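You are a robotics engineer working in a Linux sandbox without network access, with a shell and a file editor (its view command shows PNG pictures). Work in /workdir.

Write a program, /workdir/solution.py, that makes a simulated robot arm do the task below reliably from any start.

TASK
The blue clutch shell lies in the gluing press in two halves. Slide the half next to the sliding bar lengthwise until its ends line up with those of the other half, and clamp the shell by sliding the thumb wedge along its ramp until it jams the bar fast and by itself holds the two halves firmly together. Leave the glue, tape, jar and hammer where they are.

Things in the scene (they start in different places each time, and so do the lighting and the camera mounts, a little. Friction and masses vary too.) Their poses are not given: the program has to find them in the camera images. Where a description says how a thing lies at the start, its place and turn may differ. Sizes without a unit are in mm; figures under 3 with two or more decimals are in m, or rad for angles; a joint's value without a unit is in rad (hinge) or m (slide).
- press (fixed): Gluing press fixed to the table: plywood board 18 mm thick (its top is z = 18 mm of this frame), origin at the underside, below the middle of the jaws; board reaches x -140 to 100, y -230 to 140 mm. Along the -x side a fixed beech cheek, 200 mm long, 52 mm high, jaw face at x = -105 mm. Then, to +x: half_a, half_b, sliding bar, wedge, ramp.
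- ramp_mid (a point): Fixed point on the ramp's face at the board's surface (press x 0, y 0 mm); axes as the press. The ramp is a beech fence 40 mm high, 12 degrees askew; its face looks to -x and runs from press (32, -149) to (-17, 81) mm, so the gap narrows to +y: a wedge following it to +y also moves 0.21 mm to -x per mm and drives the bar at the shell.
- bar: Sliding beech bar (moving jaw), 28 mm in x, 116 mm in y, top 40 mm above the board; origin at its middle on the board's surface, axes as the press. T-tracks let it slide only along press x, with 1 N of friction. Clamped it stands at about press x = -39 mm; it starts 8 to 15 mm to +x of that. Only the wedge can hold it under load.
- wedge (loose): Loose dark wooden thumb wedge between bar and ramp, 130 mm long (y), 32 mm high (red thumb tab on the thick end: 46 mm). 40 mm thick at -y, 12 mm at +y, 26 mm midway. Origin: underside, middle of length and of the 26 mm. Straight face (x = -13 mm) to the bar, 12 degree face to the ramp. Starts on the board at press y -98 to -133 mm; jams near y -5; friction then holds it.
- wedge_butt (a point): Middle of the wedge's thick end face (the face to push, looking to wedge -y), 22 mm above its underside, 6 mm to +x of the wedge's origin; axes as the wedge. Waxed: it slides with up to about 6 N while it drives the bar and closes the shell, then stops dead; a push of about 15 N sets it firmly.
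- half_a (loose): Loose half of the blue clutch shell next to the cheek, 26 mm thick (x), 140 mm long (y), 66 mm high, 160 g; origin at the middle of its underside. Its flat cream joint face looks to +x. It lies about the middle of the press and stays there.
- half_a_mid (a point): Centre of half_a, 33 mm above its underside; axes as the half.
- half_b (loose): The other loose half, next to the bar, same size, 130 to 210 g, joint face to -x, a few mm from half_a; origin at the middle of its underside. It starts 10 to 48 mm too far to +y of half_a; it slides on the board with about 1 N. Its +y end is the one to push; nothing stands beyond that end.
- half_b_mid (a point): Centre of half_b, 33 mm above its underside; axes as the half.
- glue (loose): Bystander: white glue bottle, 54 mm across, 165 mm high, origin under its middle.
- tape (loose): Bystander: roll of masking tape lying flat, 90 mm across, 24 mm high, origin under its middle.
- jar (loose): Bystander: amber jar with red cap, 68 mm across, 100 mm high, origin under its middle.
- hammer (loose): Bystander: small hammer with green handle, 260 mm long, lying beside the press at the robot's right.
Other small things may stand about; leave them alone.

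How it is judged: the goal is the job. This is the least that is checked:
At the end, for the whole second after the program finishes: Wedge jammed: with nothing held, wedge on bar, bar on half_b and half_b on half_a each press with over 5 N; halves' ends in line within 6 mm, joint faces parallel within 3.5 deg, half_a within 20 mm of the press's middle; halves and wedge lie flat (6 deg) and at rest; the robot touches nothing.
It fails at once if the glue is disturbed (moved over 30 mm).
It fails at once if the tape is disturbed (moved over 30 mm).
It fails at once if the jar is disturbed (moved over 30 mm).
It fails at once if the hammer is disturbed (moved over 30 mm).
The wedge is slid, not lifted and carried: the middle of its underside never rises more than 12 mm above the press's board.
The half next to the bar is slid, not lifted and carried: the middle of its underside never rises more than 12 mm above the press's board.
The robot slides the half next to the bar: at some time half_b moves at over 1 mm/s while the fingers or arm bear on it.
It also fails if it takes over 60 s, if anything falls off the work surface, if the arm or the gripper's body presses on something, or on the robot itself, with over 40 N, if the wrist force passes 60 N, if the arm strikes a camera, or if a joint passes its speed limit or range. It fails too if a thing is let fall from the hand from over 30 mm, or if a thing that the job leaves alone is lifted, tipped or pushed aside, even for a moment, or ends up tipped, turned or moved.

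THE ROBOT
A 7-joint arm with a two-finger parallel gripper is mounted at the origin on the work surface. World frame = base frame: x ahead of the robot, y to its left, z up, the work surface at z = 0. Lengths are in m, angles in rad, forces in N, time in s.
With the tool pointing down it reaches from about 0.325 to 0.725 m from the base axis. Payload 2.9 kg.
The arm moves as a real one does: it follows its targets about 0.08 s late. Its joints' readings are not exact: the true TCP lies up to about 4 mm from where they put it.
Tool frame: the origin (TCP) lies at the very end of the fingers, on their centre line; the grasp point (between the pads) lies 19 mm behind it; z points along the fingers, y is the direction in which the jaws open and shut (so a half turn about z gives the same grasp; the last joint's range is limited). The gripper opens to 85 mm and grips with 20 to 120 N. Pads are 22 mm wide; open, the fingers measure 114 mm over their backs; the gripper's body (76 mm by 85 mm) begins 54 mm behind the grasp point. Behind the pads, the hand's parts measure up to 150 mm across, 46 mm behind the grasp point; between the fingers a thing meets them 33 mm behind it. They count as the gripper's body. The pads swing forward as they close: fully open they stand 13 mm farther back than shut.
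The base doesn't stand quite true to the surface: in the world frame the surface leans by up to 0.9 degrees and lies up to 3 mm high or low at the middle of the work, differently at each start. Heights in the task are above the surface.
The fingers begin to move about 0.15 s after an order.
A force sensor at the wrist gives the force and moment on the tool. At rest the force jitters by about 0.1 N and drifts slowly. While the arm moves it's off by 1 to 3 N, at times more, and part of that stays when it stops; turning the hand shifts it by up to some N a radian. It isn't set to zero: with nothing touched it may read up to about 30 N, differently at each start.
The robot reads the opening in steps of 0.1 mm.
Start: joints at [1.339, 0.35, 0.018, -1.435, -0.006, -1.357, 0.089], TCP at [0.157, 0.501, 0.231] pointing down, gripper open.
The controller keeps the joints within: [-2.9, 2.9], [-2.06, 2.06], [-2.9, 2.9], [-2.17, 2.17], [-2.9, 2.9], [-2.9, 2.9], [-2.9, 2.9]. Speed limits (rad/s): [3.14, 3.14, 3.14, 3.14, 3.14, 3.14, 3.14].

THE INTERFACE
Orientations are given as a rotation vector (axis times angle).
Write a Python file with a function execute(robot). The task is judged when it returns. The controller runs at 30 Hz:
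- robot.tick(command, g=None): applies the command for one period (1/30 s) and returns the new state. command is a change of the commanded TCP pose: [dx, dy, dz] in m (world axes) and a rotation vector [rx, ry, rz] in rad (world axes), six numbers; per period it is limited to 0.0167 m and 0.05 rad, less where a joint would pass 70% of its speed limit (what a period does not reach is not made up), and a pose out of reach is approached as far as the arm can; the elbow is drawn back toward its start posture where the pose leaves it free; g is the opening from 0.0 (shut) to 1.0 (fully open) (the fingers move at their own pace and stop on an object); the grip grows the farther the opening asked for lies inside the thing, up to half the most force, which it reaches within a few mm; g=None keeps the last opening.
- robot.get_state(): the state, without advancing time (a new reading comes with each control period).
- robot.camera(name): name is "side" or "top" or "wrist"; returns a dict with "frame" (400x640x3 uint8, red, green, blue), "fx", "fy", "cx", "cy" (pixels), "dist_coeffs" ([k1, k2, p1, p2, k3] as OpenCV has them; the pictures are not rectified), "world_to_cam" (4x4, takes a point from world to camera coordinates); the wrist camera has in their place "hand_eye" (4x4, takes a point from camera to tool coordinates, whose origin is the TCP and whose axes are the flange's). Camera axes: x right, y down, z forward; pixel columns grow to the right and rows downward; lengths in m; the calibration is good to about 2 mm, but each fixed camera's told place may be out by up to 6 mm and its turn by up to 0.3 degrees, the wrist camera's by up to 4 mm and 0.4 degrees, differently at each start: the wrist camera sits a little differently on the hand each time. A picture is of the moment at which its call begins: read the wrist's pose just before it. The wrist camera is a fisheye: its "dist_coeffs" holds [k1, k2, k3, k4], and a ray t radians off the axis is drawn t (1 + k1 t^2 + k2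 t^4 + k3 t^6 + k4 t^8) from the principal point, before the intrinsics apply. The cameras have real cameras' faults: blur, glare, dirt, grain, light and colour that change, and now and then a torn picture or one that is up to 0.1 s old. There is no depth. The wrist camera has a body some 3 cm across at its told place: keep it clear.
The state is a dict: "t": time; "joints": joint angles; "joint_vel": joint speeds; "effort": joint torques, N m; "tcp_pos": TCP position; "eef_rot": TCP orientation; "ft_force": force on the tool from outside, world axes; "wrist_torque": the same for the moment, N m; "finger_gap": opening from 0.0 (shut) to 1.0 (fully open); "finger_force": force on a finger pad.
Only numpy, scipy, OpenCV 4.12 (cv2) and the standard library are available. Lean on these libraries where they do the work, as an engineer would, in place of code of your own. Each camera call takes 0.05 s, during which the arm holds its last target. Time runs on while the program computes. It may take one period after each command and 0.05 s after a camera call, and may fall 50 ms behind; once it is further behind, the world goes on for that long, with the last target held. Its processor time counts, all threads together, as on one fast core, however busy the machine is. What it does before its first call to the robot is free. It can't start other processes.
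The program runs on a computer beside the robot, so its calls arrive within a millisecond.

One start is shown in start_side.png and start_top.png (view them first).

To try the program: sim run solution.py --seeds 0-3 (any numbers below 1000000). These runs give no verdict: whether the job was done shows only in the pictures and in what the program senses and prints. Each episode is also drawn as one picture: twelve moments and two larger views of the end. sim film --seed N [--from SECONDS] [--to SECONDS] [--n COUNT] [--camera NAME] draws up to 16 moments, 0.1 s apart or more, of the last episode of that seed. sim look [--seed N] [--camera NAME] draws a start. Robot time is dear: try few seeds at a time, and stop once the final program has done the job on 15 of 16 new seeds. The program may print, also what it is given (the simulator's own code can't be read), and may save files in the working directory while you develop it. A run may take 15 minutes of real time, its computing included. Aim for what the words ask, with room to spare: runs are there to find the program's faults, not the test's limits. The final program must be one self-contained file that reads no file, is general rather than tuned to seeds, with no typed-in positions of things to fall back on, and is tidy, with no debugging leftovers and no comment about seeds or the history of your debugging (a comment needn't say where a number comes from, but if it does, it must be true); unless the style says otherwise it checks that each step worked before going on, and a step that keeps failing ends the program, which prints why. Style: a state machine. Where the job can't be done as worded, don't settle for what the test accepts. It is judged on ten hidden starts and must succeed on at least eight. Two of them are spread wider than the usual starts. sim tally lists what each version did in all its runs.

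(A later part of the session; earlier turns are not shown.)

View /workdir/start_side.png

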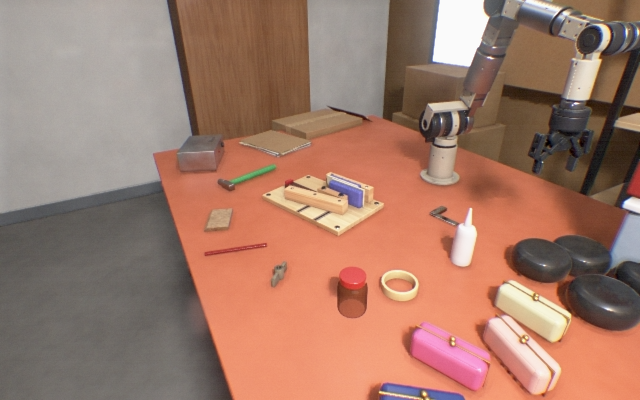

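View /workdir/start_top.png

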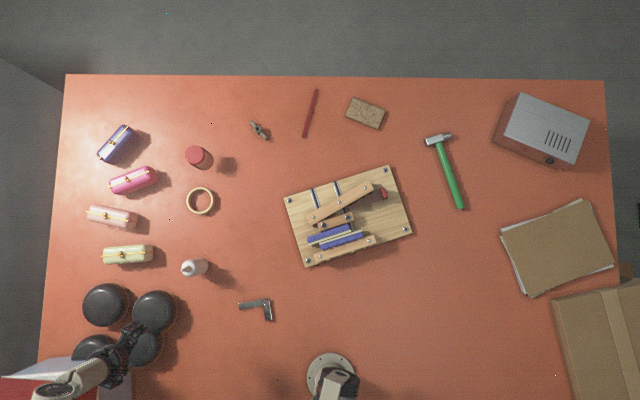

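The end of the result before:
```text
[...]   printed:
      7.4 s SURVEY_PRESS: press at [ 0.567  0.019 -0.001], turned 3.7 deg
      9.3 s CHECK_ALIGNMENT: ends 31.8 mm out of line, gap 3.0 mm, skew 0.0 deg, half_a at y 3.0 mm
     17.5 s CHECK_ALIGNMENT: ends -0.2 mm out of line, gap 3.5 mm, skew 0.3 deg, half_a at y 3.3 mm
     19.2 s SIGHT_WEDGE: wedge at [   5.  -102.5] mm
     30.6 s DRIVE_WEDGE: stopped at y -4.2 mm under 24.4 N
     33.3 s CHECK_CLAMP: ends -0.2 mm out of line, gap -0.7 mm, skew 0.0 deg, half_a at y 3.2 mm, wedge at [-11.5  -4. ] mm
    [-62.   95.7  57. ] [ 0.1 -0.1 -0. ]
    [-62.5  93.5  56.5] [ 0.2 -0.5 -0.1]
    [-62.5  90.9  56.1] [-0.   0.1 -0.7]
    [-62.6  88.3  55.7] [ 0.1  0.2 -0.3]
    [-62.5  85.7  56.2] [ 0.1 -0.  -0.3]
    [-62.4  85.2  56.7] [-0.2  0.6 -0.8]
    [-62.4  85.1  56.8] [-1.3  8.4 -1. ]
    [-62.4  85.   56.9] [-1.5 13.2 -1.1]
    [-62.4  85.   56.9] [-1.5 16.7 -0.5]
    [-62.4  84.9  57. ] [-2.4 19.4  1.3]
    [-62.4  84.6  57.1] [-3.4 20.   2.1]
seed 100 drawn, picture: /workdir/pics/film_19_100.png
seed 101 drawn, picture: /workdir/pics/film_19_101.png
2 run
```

```bash
cd /workdir; grep -n "_FORCE" solution.py; sim run solution.py --seeds 200-207 | grep -v drawn
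```

```text
51:BUMP_FORCE = 9.0          # more than sliding a half ever takes
52:FREE_WEDGE_FORCE = 10.0   # more than the wedge takes before it jams
53:SET_FORCE = 24.0          # sets the wedge firmly
54:ABORT_FORCE = 36.0        # in any direction, while driving the wedge
368:        if np.linalg.norm(self.force) > BUMP_FORCE:
536:            if np.linalg.norm(arm.force) > ABORT_FORCE:
538:            if push > SET_FORCE:
540:            elif push > FREE_WEDGE_FORCE:
552:        if push < SET_FORCE or stop_y < WEDGE_JAM_Y - JAM_WINDOW:
seed 200: ran (35.83 s, 0.2 s of it while the program computed)
  peaks (forces smoothed over 0.04 s; joint_speed as a share of its limit): {'wrist_N': 24.48, 'joint_speed': 0.39}
  printed:
      7.4 s SURVEY_PRESS: press at [ 0.615  0.118 -0.001], turned -12.9 deg
      9.8 s CHECK_ALIGNMENT: ends 23.5 mm out of line, gap 3.3 mm, skew -0.1 deg, half_a at y -0.7 mm
     17.6 s CHECK_ALIGNMENT: ends -0.5 mm out of line, gap 5.0 mm, skew 0.4 deg, half_a at y -1.0 mm
     19.5 s SIGHT_WEDGE: wedge at [   5.5 -115.5] mm
     31.6 s DRIVE_WEDGE: stopped at y -4.5 mm under 24.2 N
     34.5 s CHECK_CLAMP: ends -0.3 mm out of line, gap -0.7 mm, skew 0.0 deg, half_a at y -1.0 mm, wedge at [-11.5  -4.5] mm
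     34.5 s DONE: the halves are in line and clamped
seed 201: ran (35.02 s, 0.18 s of it while the program computed)
  peaks (forces smoothed over 0.04 s; joint_speed as a share of its limit): {'wrist_N': 27.47, 'joint_speed': 0.39}
  printed:
      7.3 s SURVEY_PRESS: press at [ 0.546  0.102 -0.003], turned 3.1 deg
      9.0 s CHECK_ALIGNMENT: ends 32.2 mm out of line, gap 4.0 mm, skew 0.0 deg, half_a at y -4.7 mm
     17.0 s CHECK_ALIGNMENT: ends 1.2 mm out of line, gap 4.7 mm, skew 0.0 deg, half_a at y -4.7 mm
     19.5 s SIGHT_WEDGE: wedge at [   4.5 -106.5] mm
     31.4 s DRIVE_WEDGE: stopped at y -4.3 mm under 24.4 N
     33.7 s CHECK_CLAMP: ends 1.0 mm out of line, gap -0.7 mm, skew 0.0 deg, half_a at y -5.0 mm, wedge at [-11.5  -4.5] mm
     33.7 s DONE: the halves are in line and clamped
seed 202: ran (35.73 s, 0.19 s of it while the program computed)
  peaks (forces smoothed over 0.04 s; joint_speed as a share of its limit): {'wrist_N': 28.51, 'joint_speed': 0.4}
  printed:
      7.7 s SURVEY_PRESS: press at [ 0.553  0.073 -0.002], turned 7.3 deg
      9.3 s CHECK_ALIGNMENT: ends 22.7 mm out of line, gap 4.5 mm, skew 0.0 deg, half_a at y -0.5 mm
     17.1 s CHECK_ALIGNMENT: ends 0.5 mm out of line, gap 5.2 mm, skew 0.5 deg, half_a at y -0.8 mm
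     19.3 s SIGHT_WEDGE: wedge at [   5.5 -114.5] mm
     31.9 s DRIVE_WEDGE: stopped at y -4.3 mm under 24.1 N
     34.4 s CHECK_CLAMP: ends 0.2 mm out of line, gap -0.7 mm, skew 0.0 deg, half_a at y -0.5 mm, wedge at [-11.5  -4.5] mm
     34.4 s DONE: the halves are in line and clamped
seed 203: ran (36.11 s, 0.21 s of it while the program computed)
  peaks (forces smoothed over 0.04 s; joint_speed as a share of its limit): {'wrist_N': 28.22, 'joint_speed': 0.39}
  printed:
      7.6 s SURVEY_PRESS: press at [ 0.539 -0.055 -0.002], turned -11.1 deg
     10.1 s CHECK_ALIGNMENT: ends 19.2 mm out of line, gap 3.7 mm, skew 0.0 deg, half_a at y 0.5 mm
     18.2 s CHECK_ALIGNMENT: ends 0.7 mm out of line, gap 4.5 mm, skew 0.0 deg, half_a at y 0.3 mm
     20.1 s SIGHT_WEDGE: wedge at [   6.5 -126.5] mm
     32.5 s DRIVE_WEDGE: stopped at y -4.3 mm under 24.1 N
     34.8 s CHECK_CLAMP: ends 1.5 mm out of line, gap -0.5 mm, skew 0.0 deg, half_a at y -0.8 mm, wedge at [-11.5  -4.5] mm
     34.8 s DONE: the halves are in line and clamped
seed 204: ran (35.74 s, 0.24 s of it while the program computed)
  peaks (forces smoothed over 0.04 s; joint_speed as a share of its limit): {'wrist_N': 27.11, 'joint_speed': 0.39}
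  printed:
      7.4 s SURVEY_PRESS: press at [ 0.582  0.113 -0.001], turned -11.1 deg
      9.1 s CHECK_ALIGNMENT: ends 31.7 mm out of line, gap 4.4 mm, skew -0.3 deg, half_a at y -6.0 mm
     17.0 s CHECK_ALIGNMENT: ends 0.0 mm out of line, gap 6.0 mm, skew 0.0 deg, half_a at y -6.0 mm
     19.5 s SIGHT_WEDGE: wedge at [   6. -126.] mm
     32.2 s DRIVE_WEDGE: stopped at y -4.2 mm under 24.6 N
     34.4 s CHECK_CLAMP: ends 0.2 mm out of line, gap -0.5 mm, skew 0.0 deg, half_a at y -6.0 mm, wedge at [-12.  -4.] mm
     34.4 s DONE: the halves are in line and clamped
seed 205: ran (35.73 s, 0.23 s of it while the program computed)
  peaks (forces smoothed over 0.04 s; joint_speed as a share of its limit): {'wrist_N': 26.22, 'joint_speed': 0.39}
  printed:
      7.5 s SURVEY_PRESS: press at [ 0.623  0.038 -0.   ], turned -12.9 deg
      9.2 s CHECK_ALIGNMENT: ends 38.8 mm out of line, gap 4.5 mm, skew 0.0 deg, half_a at y -1.0 mm
     17.4 s CHECK_ALIGNMENT: ends 0.7 mm out of line, gap 5.3 mm, skew 0.0 deg, half_a at y -1.0 mm
     19.9 s SIGHT_WEDGE: wedge at [   6.5 -102. ] mm
     32.1 s DRIVE_WEDGE: stopped at y -4.4 mm under 24.5 N
     34.4 s CHECK_CLAMP: ends 0.8 mm out of line, gap -0.5 mm, skew 0.0 deg, half_a at y -1.3 mm, wedge at [-11.5  -4. ] mm
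     34.4 s DONE: the halves are in line and clamped
seed 206: ran (35.09 s, 0.23 s of it while the program computed)
  peaks (forces smoothed over 0.04 s; joint_speed as a share of its limit): {'wrist_N': 27.94, 'joint_speed': 0.4}
  printed:
      7.5 s SURVEY_PRESS: press at [ 0.566 -0.051 -0.003], turned -7.1 deg
      9.1 s CHECK_ALIGNMENT: ends 31.5 mm out of line, gap 4.8 mm, skew 0.4 deg, half_a at y 3.3 mm
     17.8 s CHECK_ALIGNMENT: ends 0.3 mm out of line, gap 6.1 mm, skew 0.6 deg, half_a at y 3.5 mm
     19.6 s SIGHT_WEDGE: wedge at [   5.5 -104.5] mm
     31.3 s DRIVE_WEDGE: stopped at y -4.2 mm under 24.5 N
     33.8 s CHECK_CLAMP: ends 0.3 mm out of line, gap -0.5 mm, skew 0.0 deg, half_a at y 3.3 mm, wedge at [-11.5  -4. ] mm
     33.8 s DONE: the halves are in line and clamped
seed 207: ran (35.43 s, 0.23 s of it while the program computed)
  peaks (forces smoothed over 0.04 s; joint_speed as a share of its limit): {'wrist_N': 27.73, 'joint_speed': 0.4}
  printed:
      7.6 s SURVEY_PRESS: press at [ 0.578 -0.006 -0.   ], turned 2.6 deg
      9.1 s CHECK_ALIGNMENT: ends 24.0 mm out of line, gap 4.2 mm, skew 0.0 deg, half_a at y 3.5 mm
     17.3 s CHECK_ALIGNMENT: ends 0.7 mm out of line, gap 4.3 mm, skew -0.3 deg, half_a at y 3.5 mm
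     19.1 s SIGHT_WEDGE: wedge at [   5.5 -131. ] mm
     31.6 s DRIVE_WEDGE: stopped at y -4.3 mm under 24.4 N
     34.1 s CHECK_CLAMP: ends 0.8 mm out of line, gap -0.5 mm, skew 0.0 deg, half_a at y 3.2 mm, wedge at [-11.5  -4.5] mm
     34.1 s DONE: the halves are in line and clamped
8 run
```

```bash
cd /workdir; sim run solution.py --seeds 208-215 | grep -v drawn; sim tally; python3 -c "
import cv2,glob,numpy as np
im=[cv2.resize(cv2.imread(glob.glob(f'pics/film_*_{s}.png')[0])[675:],None,fx=.5,fy=.5,interpolation=cv2.INTER_AREA) for s in range(200,216)]
im+=[im[0]*0]*2
cv2.imwrite('z.png',np.vstack([np.hstack(im[i:i+3]) for i in range(0,18,3)]))"
```

View /workdir/z.png

```text
seed 208: ran (35.12 s, 0.22 s of it while the program computed)
  peaks (forces smoothed over 0.04 s; joint_speed as a share of its limit): {'wrist_N': 26.95, 'joint_speed': 0.4}
  printed:
      7.9 s SURVEY_PRESS: press at [ 0.611 -0.017  0.   ], turned 1.4 deg
      9.8 s CHECK_ALIGNMENT: ends 26.7 mm out of line, gap 3.1 mm, skew -0.5 deg, half_a at y 3.5 mm
     18.0 s CHECK_ALIGNMENT: ends 0.7 mm out of line, gap 3.6 mm, skew -0.3 deg, half_a at y 3.5 mm
     20.5 s SIGHT_WEDGE: wedge at [   5.5 -100.5] mm
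     31.9 s DRIVE_WEDGE: stopped at y -4.1 mm under 24.3 N
     33.8 s CHECK_CLAMP: ends 0.8 mm out of line, gap -0.5 mm, skew 0.0 deg, half_a at y 3.0 mm, wedge at [-11.5  -4. ] mm
     33.8 s DONE: the halves are in line and clamped
seed 209: ran (34.68 s, 0.21 s of it while the program computed)
  peaks (forces smoothed over 0.04 s; joint_speed as a share of its limit): {'wrist_N': 25.18, 'joint_speed': 0.39}
  printed:
      7.2 s SURVEY_PRESS: press at [0.586 0.09  0.   ], turned -19.8 deg
      8.7 s CHECK_ALIGNMENT: ends 34.0 mm out of line, gap 4.6 mm, skew 0.4 deg, half_a at y 2.5 mm
     17.0 s CHECK_ALIGNMENT: ends 0.5 mm out of line, gap 6.3 mm, skew 0.4 deg, half_a at y 2.5 mm
     19.5 s SIGHT_WEDGE: wedge at [   5.5 -101.5] mm
     31.1 s DRIVE_WEDGE: stopped at y -4.4 mm under 24.9 N
     33.4 s CHECK_CLAMP: ends 0.8 mm out of line, gap 0.0 mm, skew 0.0 deg, half_a at y 2.0 mm, wedge at [-11.5  -4.5] mm
     33.4 s DONE: the halves are in line and clamped
seed 210: ran (34.86 s, 0.19 s of it while the program computed)
  peaks (forces smoothed over 0.04 s; joint_speed as a share of its limit): {'wrist_N': 27.0, 'joint_speed': 0.4}
  printed:
      7.1 s SURVEY_PRESS: press at [ 0.559  0.141 -0.002], turned 4.6 deg
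      8.7 s CHECK_ALIGNMENT: ends 24.5 mm out of line, gap 3.8 mm, skew 0.5 deg, half_a at y -1.8 mm
     17.6 s CHECK_ALIGNMENT: ends 0.5 mm out of line, gap 5.2 mm, skew 0.3 deg, half_a at y -1.8 mm
     19.5 s SIGHT_WEDGE: wedge at [   7.  -108.5] mm
     31.3 s DRIVE_WEDGE: stopped at y -4.2 mm under 24.3 N
     33.6 s CHECK_CLAMP: ends 0.3 mm out of line, gap -0.2 mm, skew 0.0 deg, half_a at y -1.7 mm, wedge at [-11.5  -4. ] mm
     33.6 s DONE: the halves are in line and clamped
seed 211: ran (36.48 s, 0.22 s of it while the program computed)
  peaks (forces smoothed over 0.04 s; joint_speed as a share of its limit): {'wrist_N': 28.29, 'joint_speed': 0.4}
  printed:
      7.5 s SURVEY_PRESS: press at [ 0.612  0.132 -0.002], turned 5.2 deg
      9.3 s CHECK_ALIGNMENT: ends 27.2 mm out of line, gap 3.9 mm, skew 0.5 deg, half_a at y 4.3 mm
     18.0 s CHECK_ALIGNMENT: ends 0.2 mm out of line, gap 4.1 mm, skew 0.4 deg, half_a at y 4.3 mm
     20.5 s SIGHT_WEDGE: wedge at [   6.5 -118.5] mm
     33.3 s DRIVE_WEDGE: stopped at y -4.3 mm under 24.6 N
     35.2 s CHECK_CLAMP: ends 0.0 mm out of line, gap -0.8 mm, skew 0.0 deg, half_a at y 4.0 mm, wedge at [-11.5  -4.5] mm
     35.2 s DONE: the halves are in line and clamped
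seed 212: ran (35.5 s, 0.17 s of it while the program computed)
  peaks (forces smoothed over 0.04 s; joint_speed as a share of its limit): {'wrist_N': 28.24, 'joint_speed': 0.41}
  printed:
      7.5 s SURVEY_PRESS: press at [ 0.524 -0.021  0.   ], turned 11.4 deg
      9.3 s CHECK_ALIGNMENT: ends 30.8 mm out of line, gap 5.8 mm, skew 0.6 deg, half_a at y 4.8 mm
     17.5 s CHECK_ALIGNMENT: ends 0.3 mm out of line, gap 5.7 mm, skew 0.0 deg, half_a at y 4.7 mm
     19.9 s SIGHT_WEDGE: wedge at [   6. -127.] mm
     31.9 s DRIVE_WEDGE: stopped at y -4.3 mm under 24.7 N
     34.2 s CHECK_CLAMP: ends 0.3 mm out of line, gap -0.2 mm, skew 0.0 deg, half_a at y 4.5 mm, wedge at [-11.  -4.] mm
     34.2 s DONE: the halves are in line and clamped
seed 213: ran (36.56 s, 0.16 s of it while the program computed)
  peaks (forces smoothed over 0.04 s; joint_speed as a share of its limit): {'wrist_N': 25.99, 'joint_speed': 0.39}
  printed:
      7.2 s SURVEY_PRESS: press at [ 0.573  0.135 -0.   ], turned -4.7 deg
      8.8 s CHECK_ALIGNMENT: ends 36.3 mm out of line, gap 3.3 mm, skew 0.0 deg, half_a at y 3.0 mm
     18.7 s CHECK_ALIGNMENT: ends 0.2 mm out of line, gap 4.0 mm, skew 0.0 deg, half_a at y 3.3 mm
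     21.2 s SIGHT_WEDGE: wedge at [   5.  -123.5] mm
     33.4 s DRIVE_WEDGE: stopped at y -4.2 mm under 24.6 N
     35.3 s CHECK_CLAMP: ends 0.2 mm out of line, gap -0.5 mm, skew 0.0 deg, half_a at y 2.8 mm, wedge at [-12.   -4.5] mm
     35.3 s DONE: the halves are in line and clamped
seed 214: ran (36.8 s, 0.15 s of it while the program computed)
  peaks (forces smoothed over 0.04 s; joint_speed as a share of its limit): {'wrist_N': 28.32, 'joint_speed': 0.4}
  printed:
      7.2 s SURVEY_PRESS: press at [ 0.531  0.099 -0.002], turned 15.9 deg
      8.9 s CHECK_ALIGNMENT: ends 29.5 mm out of line, gap 4.0 mm, skew 0.4 deg, half_a at y 3.2 mm
     16.9 s CHECK_ALIGNMENT: ends -1.0 mm out of line, gap 3.2 mm, skew 0.1 deg, half_a at y 3.0 mm
     19.4 s SIGHT_WEDGE: failed: too few of the press's screws are in sight
     20.8 s SIGHT_WEDGE: wedge at [   5.5 -118. ] mm
     33.0 s DRIVE_WEDGE: stopped at y -4.5 mm under 24.5 N
     35.5 s CHECK_CLAMP: ends -1.0 mm out of line, gap -0.7 mm, skew 0.0 deg, half_a at y 3.0 mm, wedge at [-11.   -8.5] mm
     35.5 s DONE: the halves are in line and clamped
seed 215: ran (35.84 s, 0.17 s of it while the program computed)
  peaks (forces smoothed over 0.04 s; joint_speed as a share of its limit): {'wrist_N': 27.55, 'joint_speed': 0.4}
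  printed:
      8.0 s SURVEY_PRESS: press at [ 0.624 -0.025 -0.002], turned 13.9 deg
      9.9 s CHECK_ALIGNMENT: ends 24.5 mm out of line, gap 4.6 mm, skew -0.3 deg, half_a at y -1.8 mm
     18.6 s CHECK_ALIGNMENT: ends 0.2 mm out of line, gap 5.8 mm, skew 0.0 deg, half_a at y -1.2 mm
     20.3 s SIGHT_WEDGE: wedge at [   6.5 -100.5] mm
     31.9 s DRIVE_WEDGE: stopped at y -4.3 mm under 24.3 N
     34.5 s CHECK_CLAMP: ends 0.0 mm out of line, gap -0.2 mm, skew 0.0 deg, half_a at y -1.5 mm, wedge at [-11.5  -4. ] mm
     34.5 s DONE: the halves are in line and clamped
8 run
version 1, grab.py: 2 runs, on seeds 1-2; peak wrist force 0 N, highest fall 0 mm, largest shift of a thing to be left alone 0 mm
version 2, grab.py: 2 runs, on seeds 1-2; peak wrist force 4 N, highest fall 0 mm, largest shift of a thing to be left alone 0 mm
version 3, dev.py: 2 runs, on seeds 2-3; peak wrist force 20 N, highest fall 0 mm, largest shift of a thing to be left alone 0 mm
version 4, dev.py: 4 runs, on seeds 4-7; peak wrist force 20 N, highest fall 0 mm, largest shift of a thing to be left alone 0 mm
version 5, over.py: 1 runs, on seeds 8; peak wrist force 21 N, highest fall 0 mm, largest shift of a thing to be left alone 0 mm
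version 6, under.py: 1 runs, on seeds 1; peak wrist force 21 N, highest fall 0 mm, largest shift of a thing to be left alone 0 mm
version 7, solution.py: 4 runs, on seeds 100-103; peak wrist force 21 N, highest fall 0 mm, largest shift of a thing to be left alone 0 mm
version 8, proof.py: 1 runs, on seeds 100; peak wrist force 19 N, highest fall 0 mm, largest shift of a thing to be left alone 0 mm
version 9, proof.py: 2 runs, on seeds 100-101; peak wrist force 28 N, highest fall 0 mm, largest shift of a thing to be left alone 0 mm
version 10, solution.py as it stands: 16 runs, on seeds 200-215; peak wrist force 28 N, highest fall 0 mm, largest shift of a thing to be left alone 0 mm
```

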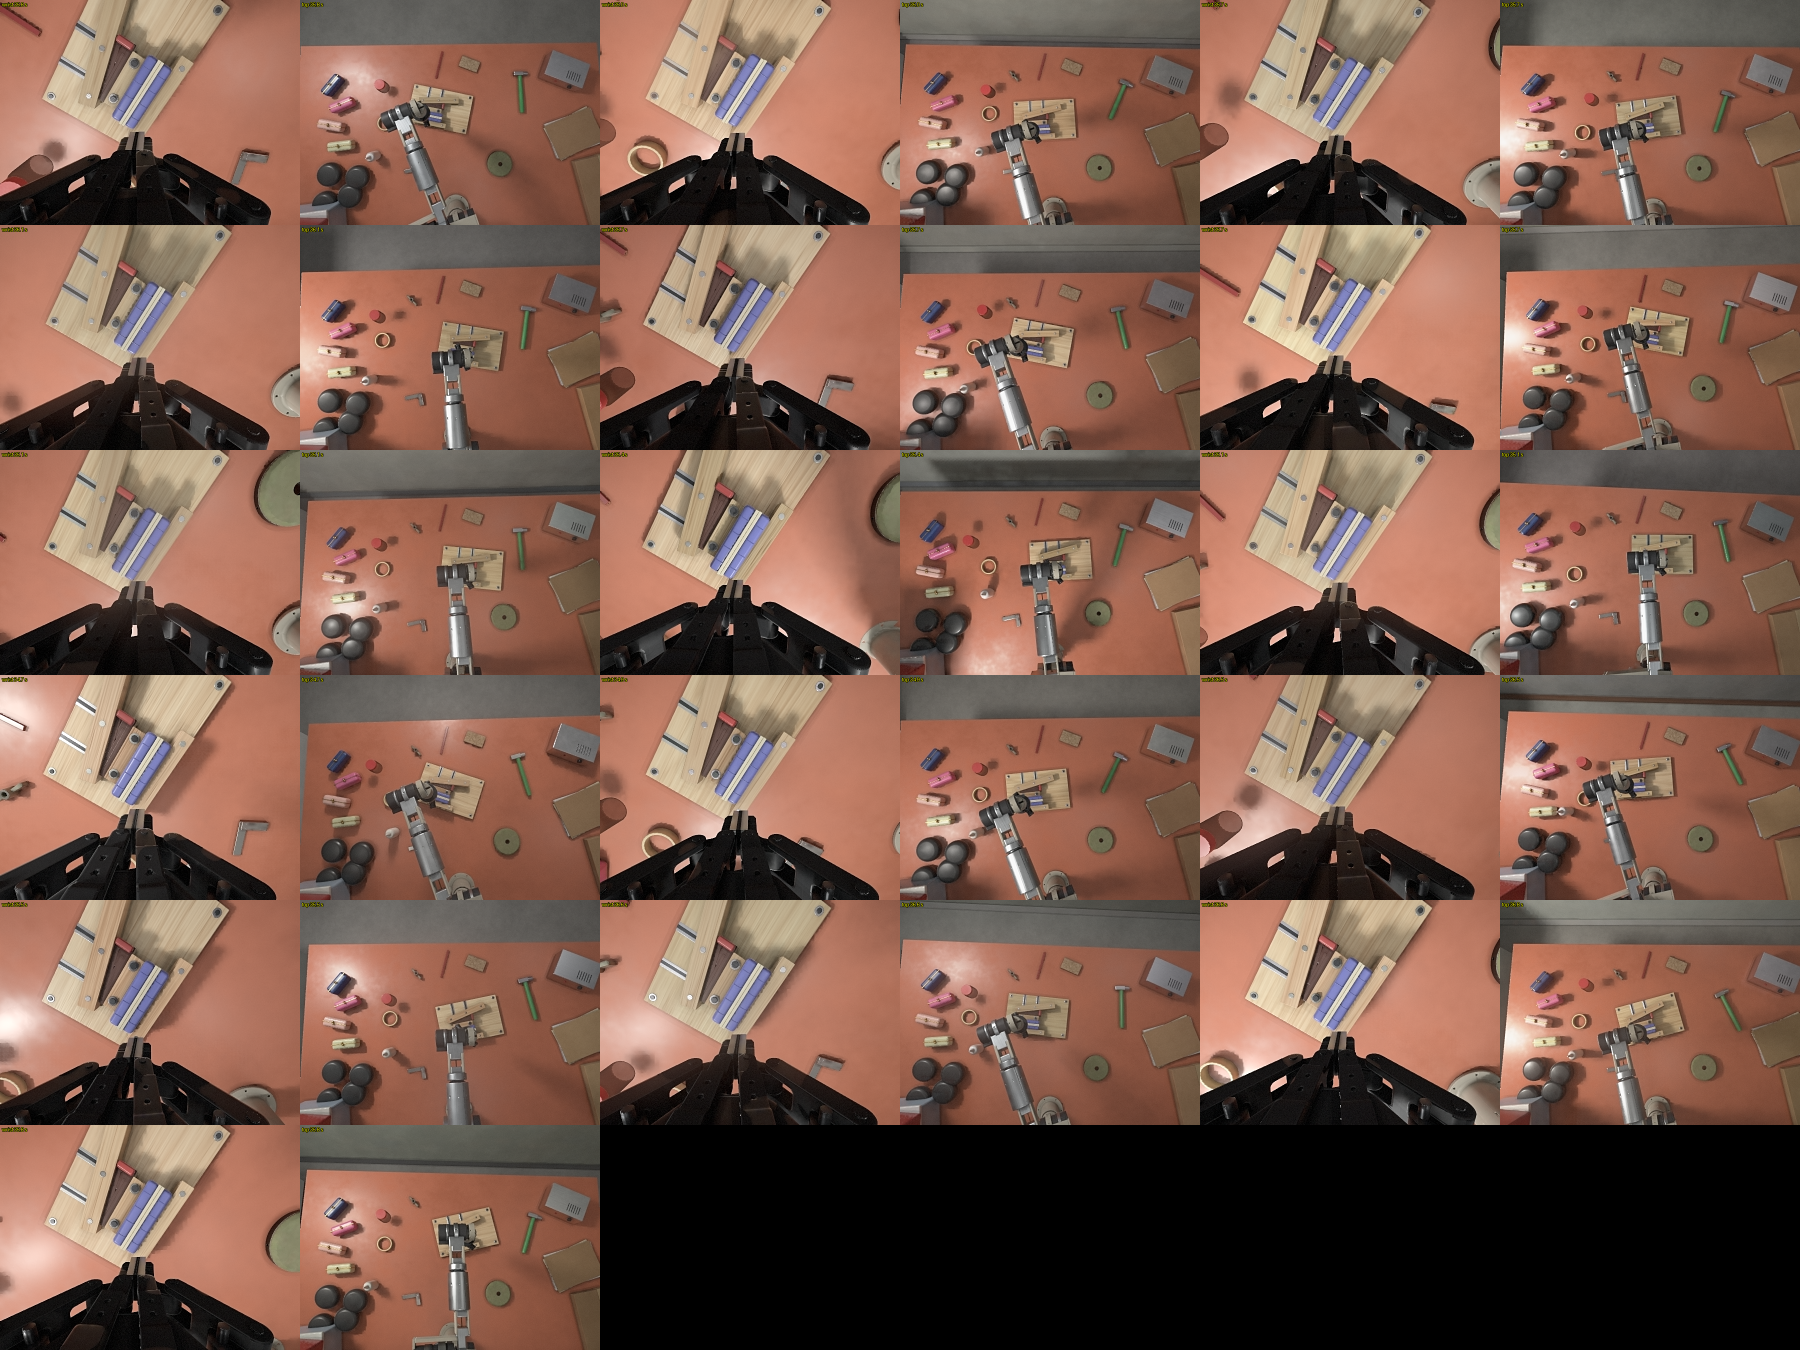

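```bash
cd /workdir; python3 -c "
import cv2,glob,numpy as np
im=[cv2.resize(cv2.imread(glob.glob(f'pics/film_*_{s}.png')[0])[715:915,150:350],None,fx=3,fy=3,interpolation=cv2.INTER_CUBIC) for s in (213,214,215)]
cv2.imwrite('z.png',np.hstack(im))"; rm -f over.py under.py proof.py dev.py tail.py grab.py base.py ba.py off.py show.py z0.png z1.png; grep -nE "pickle|open\(|seed" solution.py; sim tally | tail -1
```

View /workdir/z.png

```text
version 10, solution.py as it stands: 16 runs, on seeds 200-215; peak wrist force 28 N, highest fall 0 mm, largest shift of a thing to be left alone 0 mm
```

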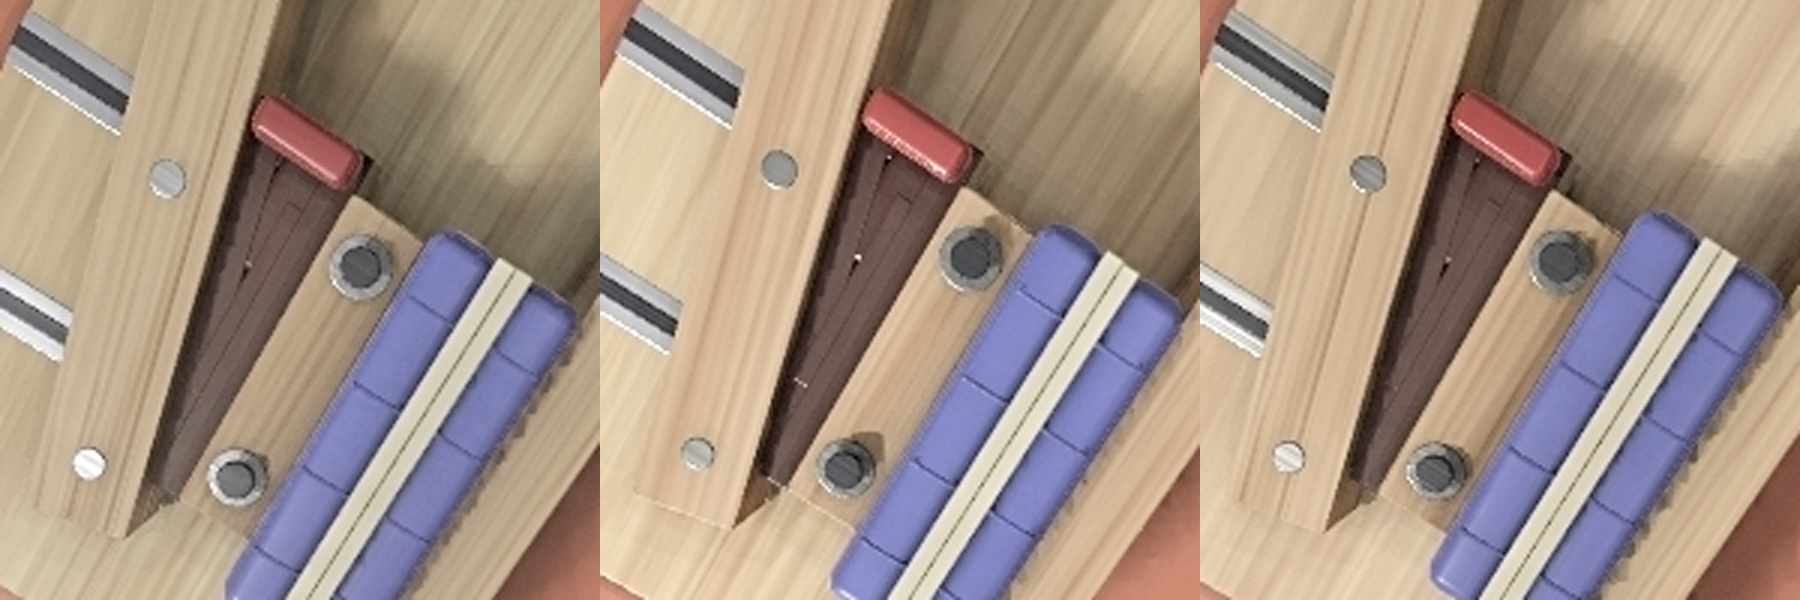

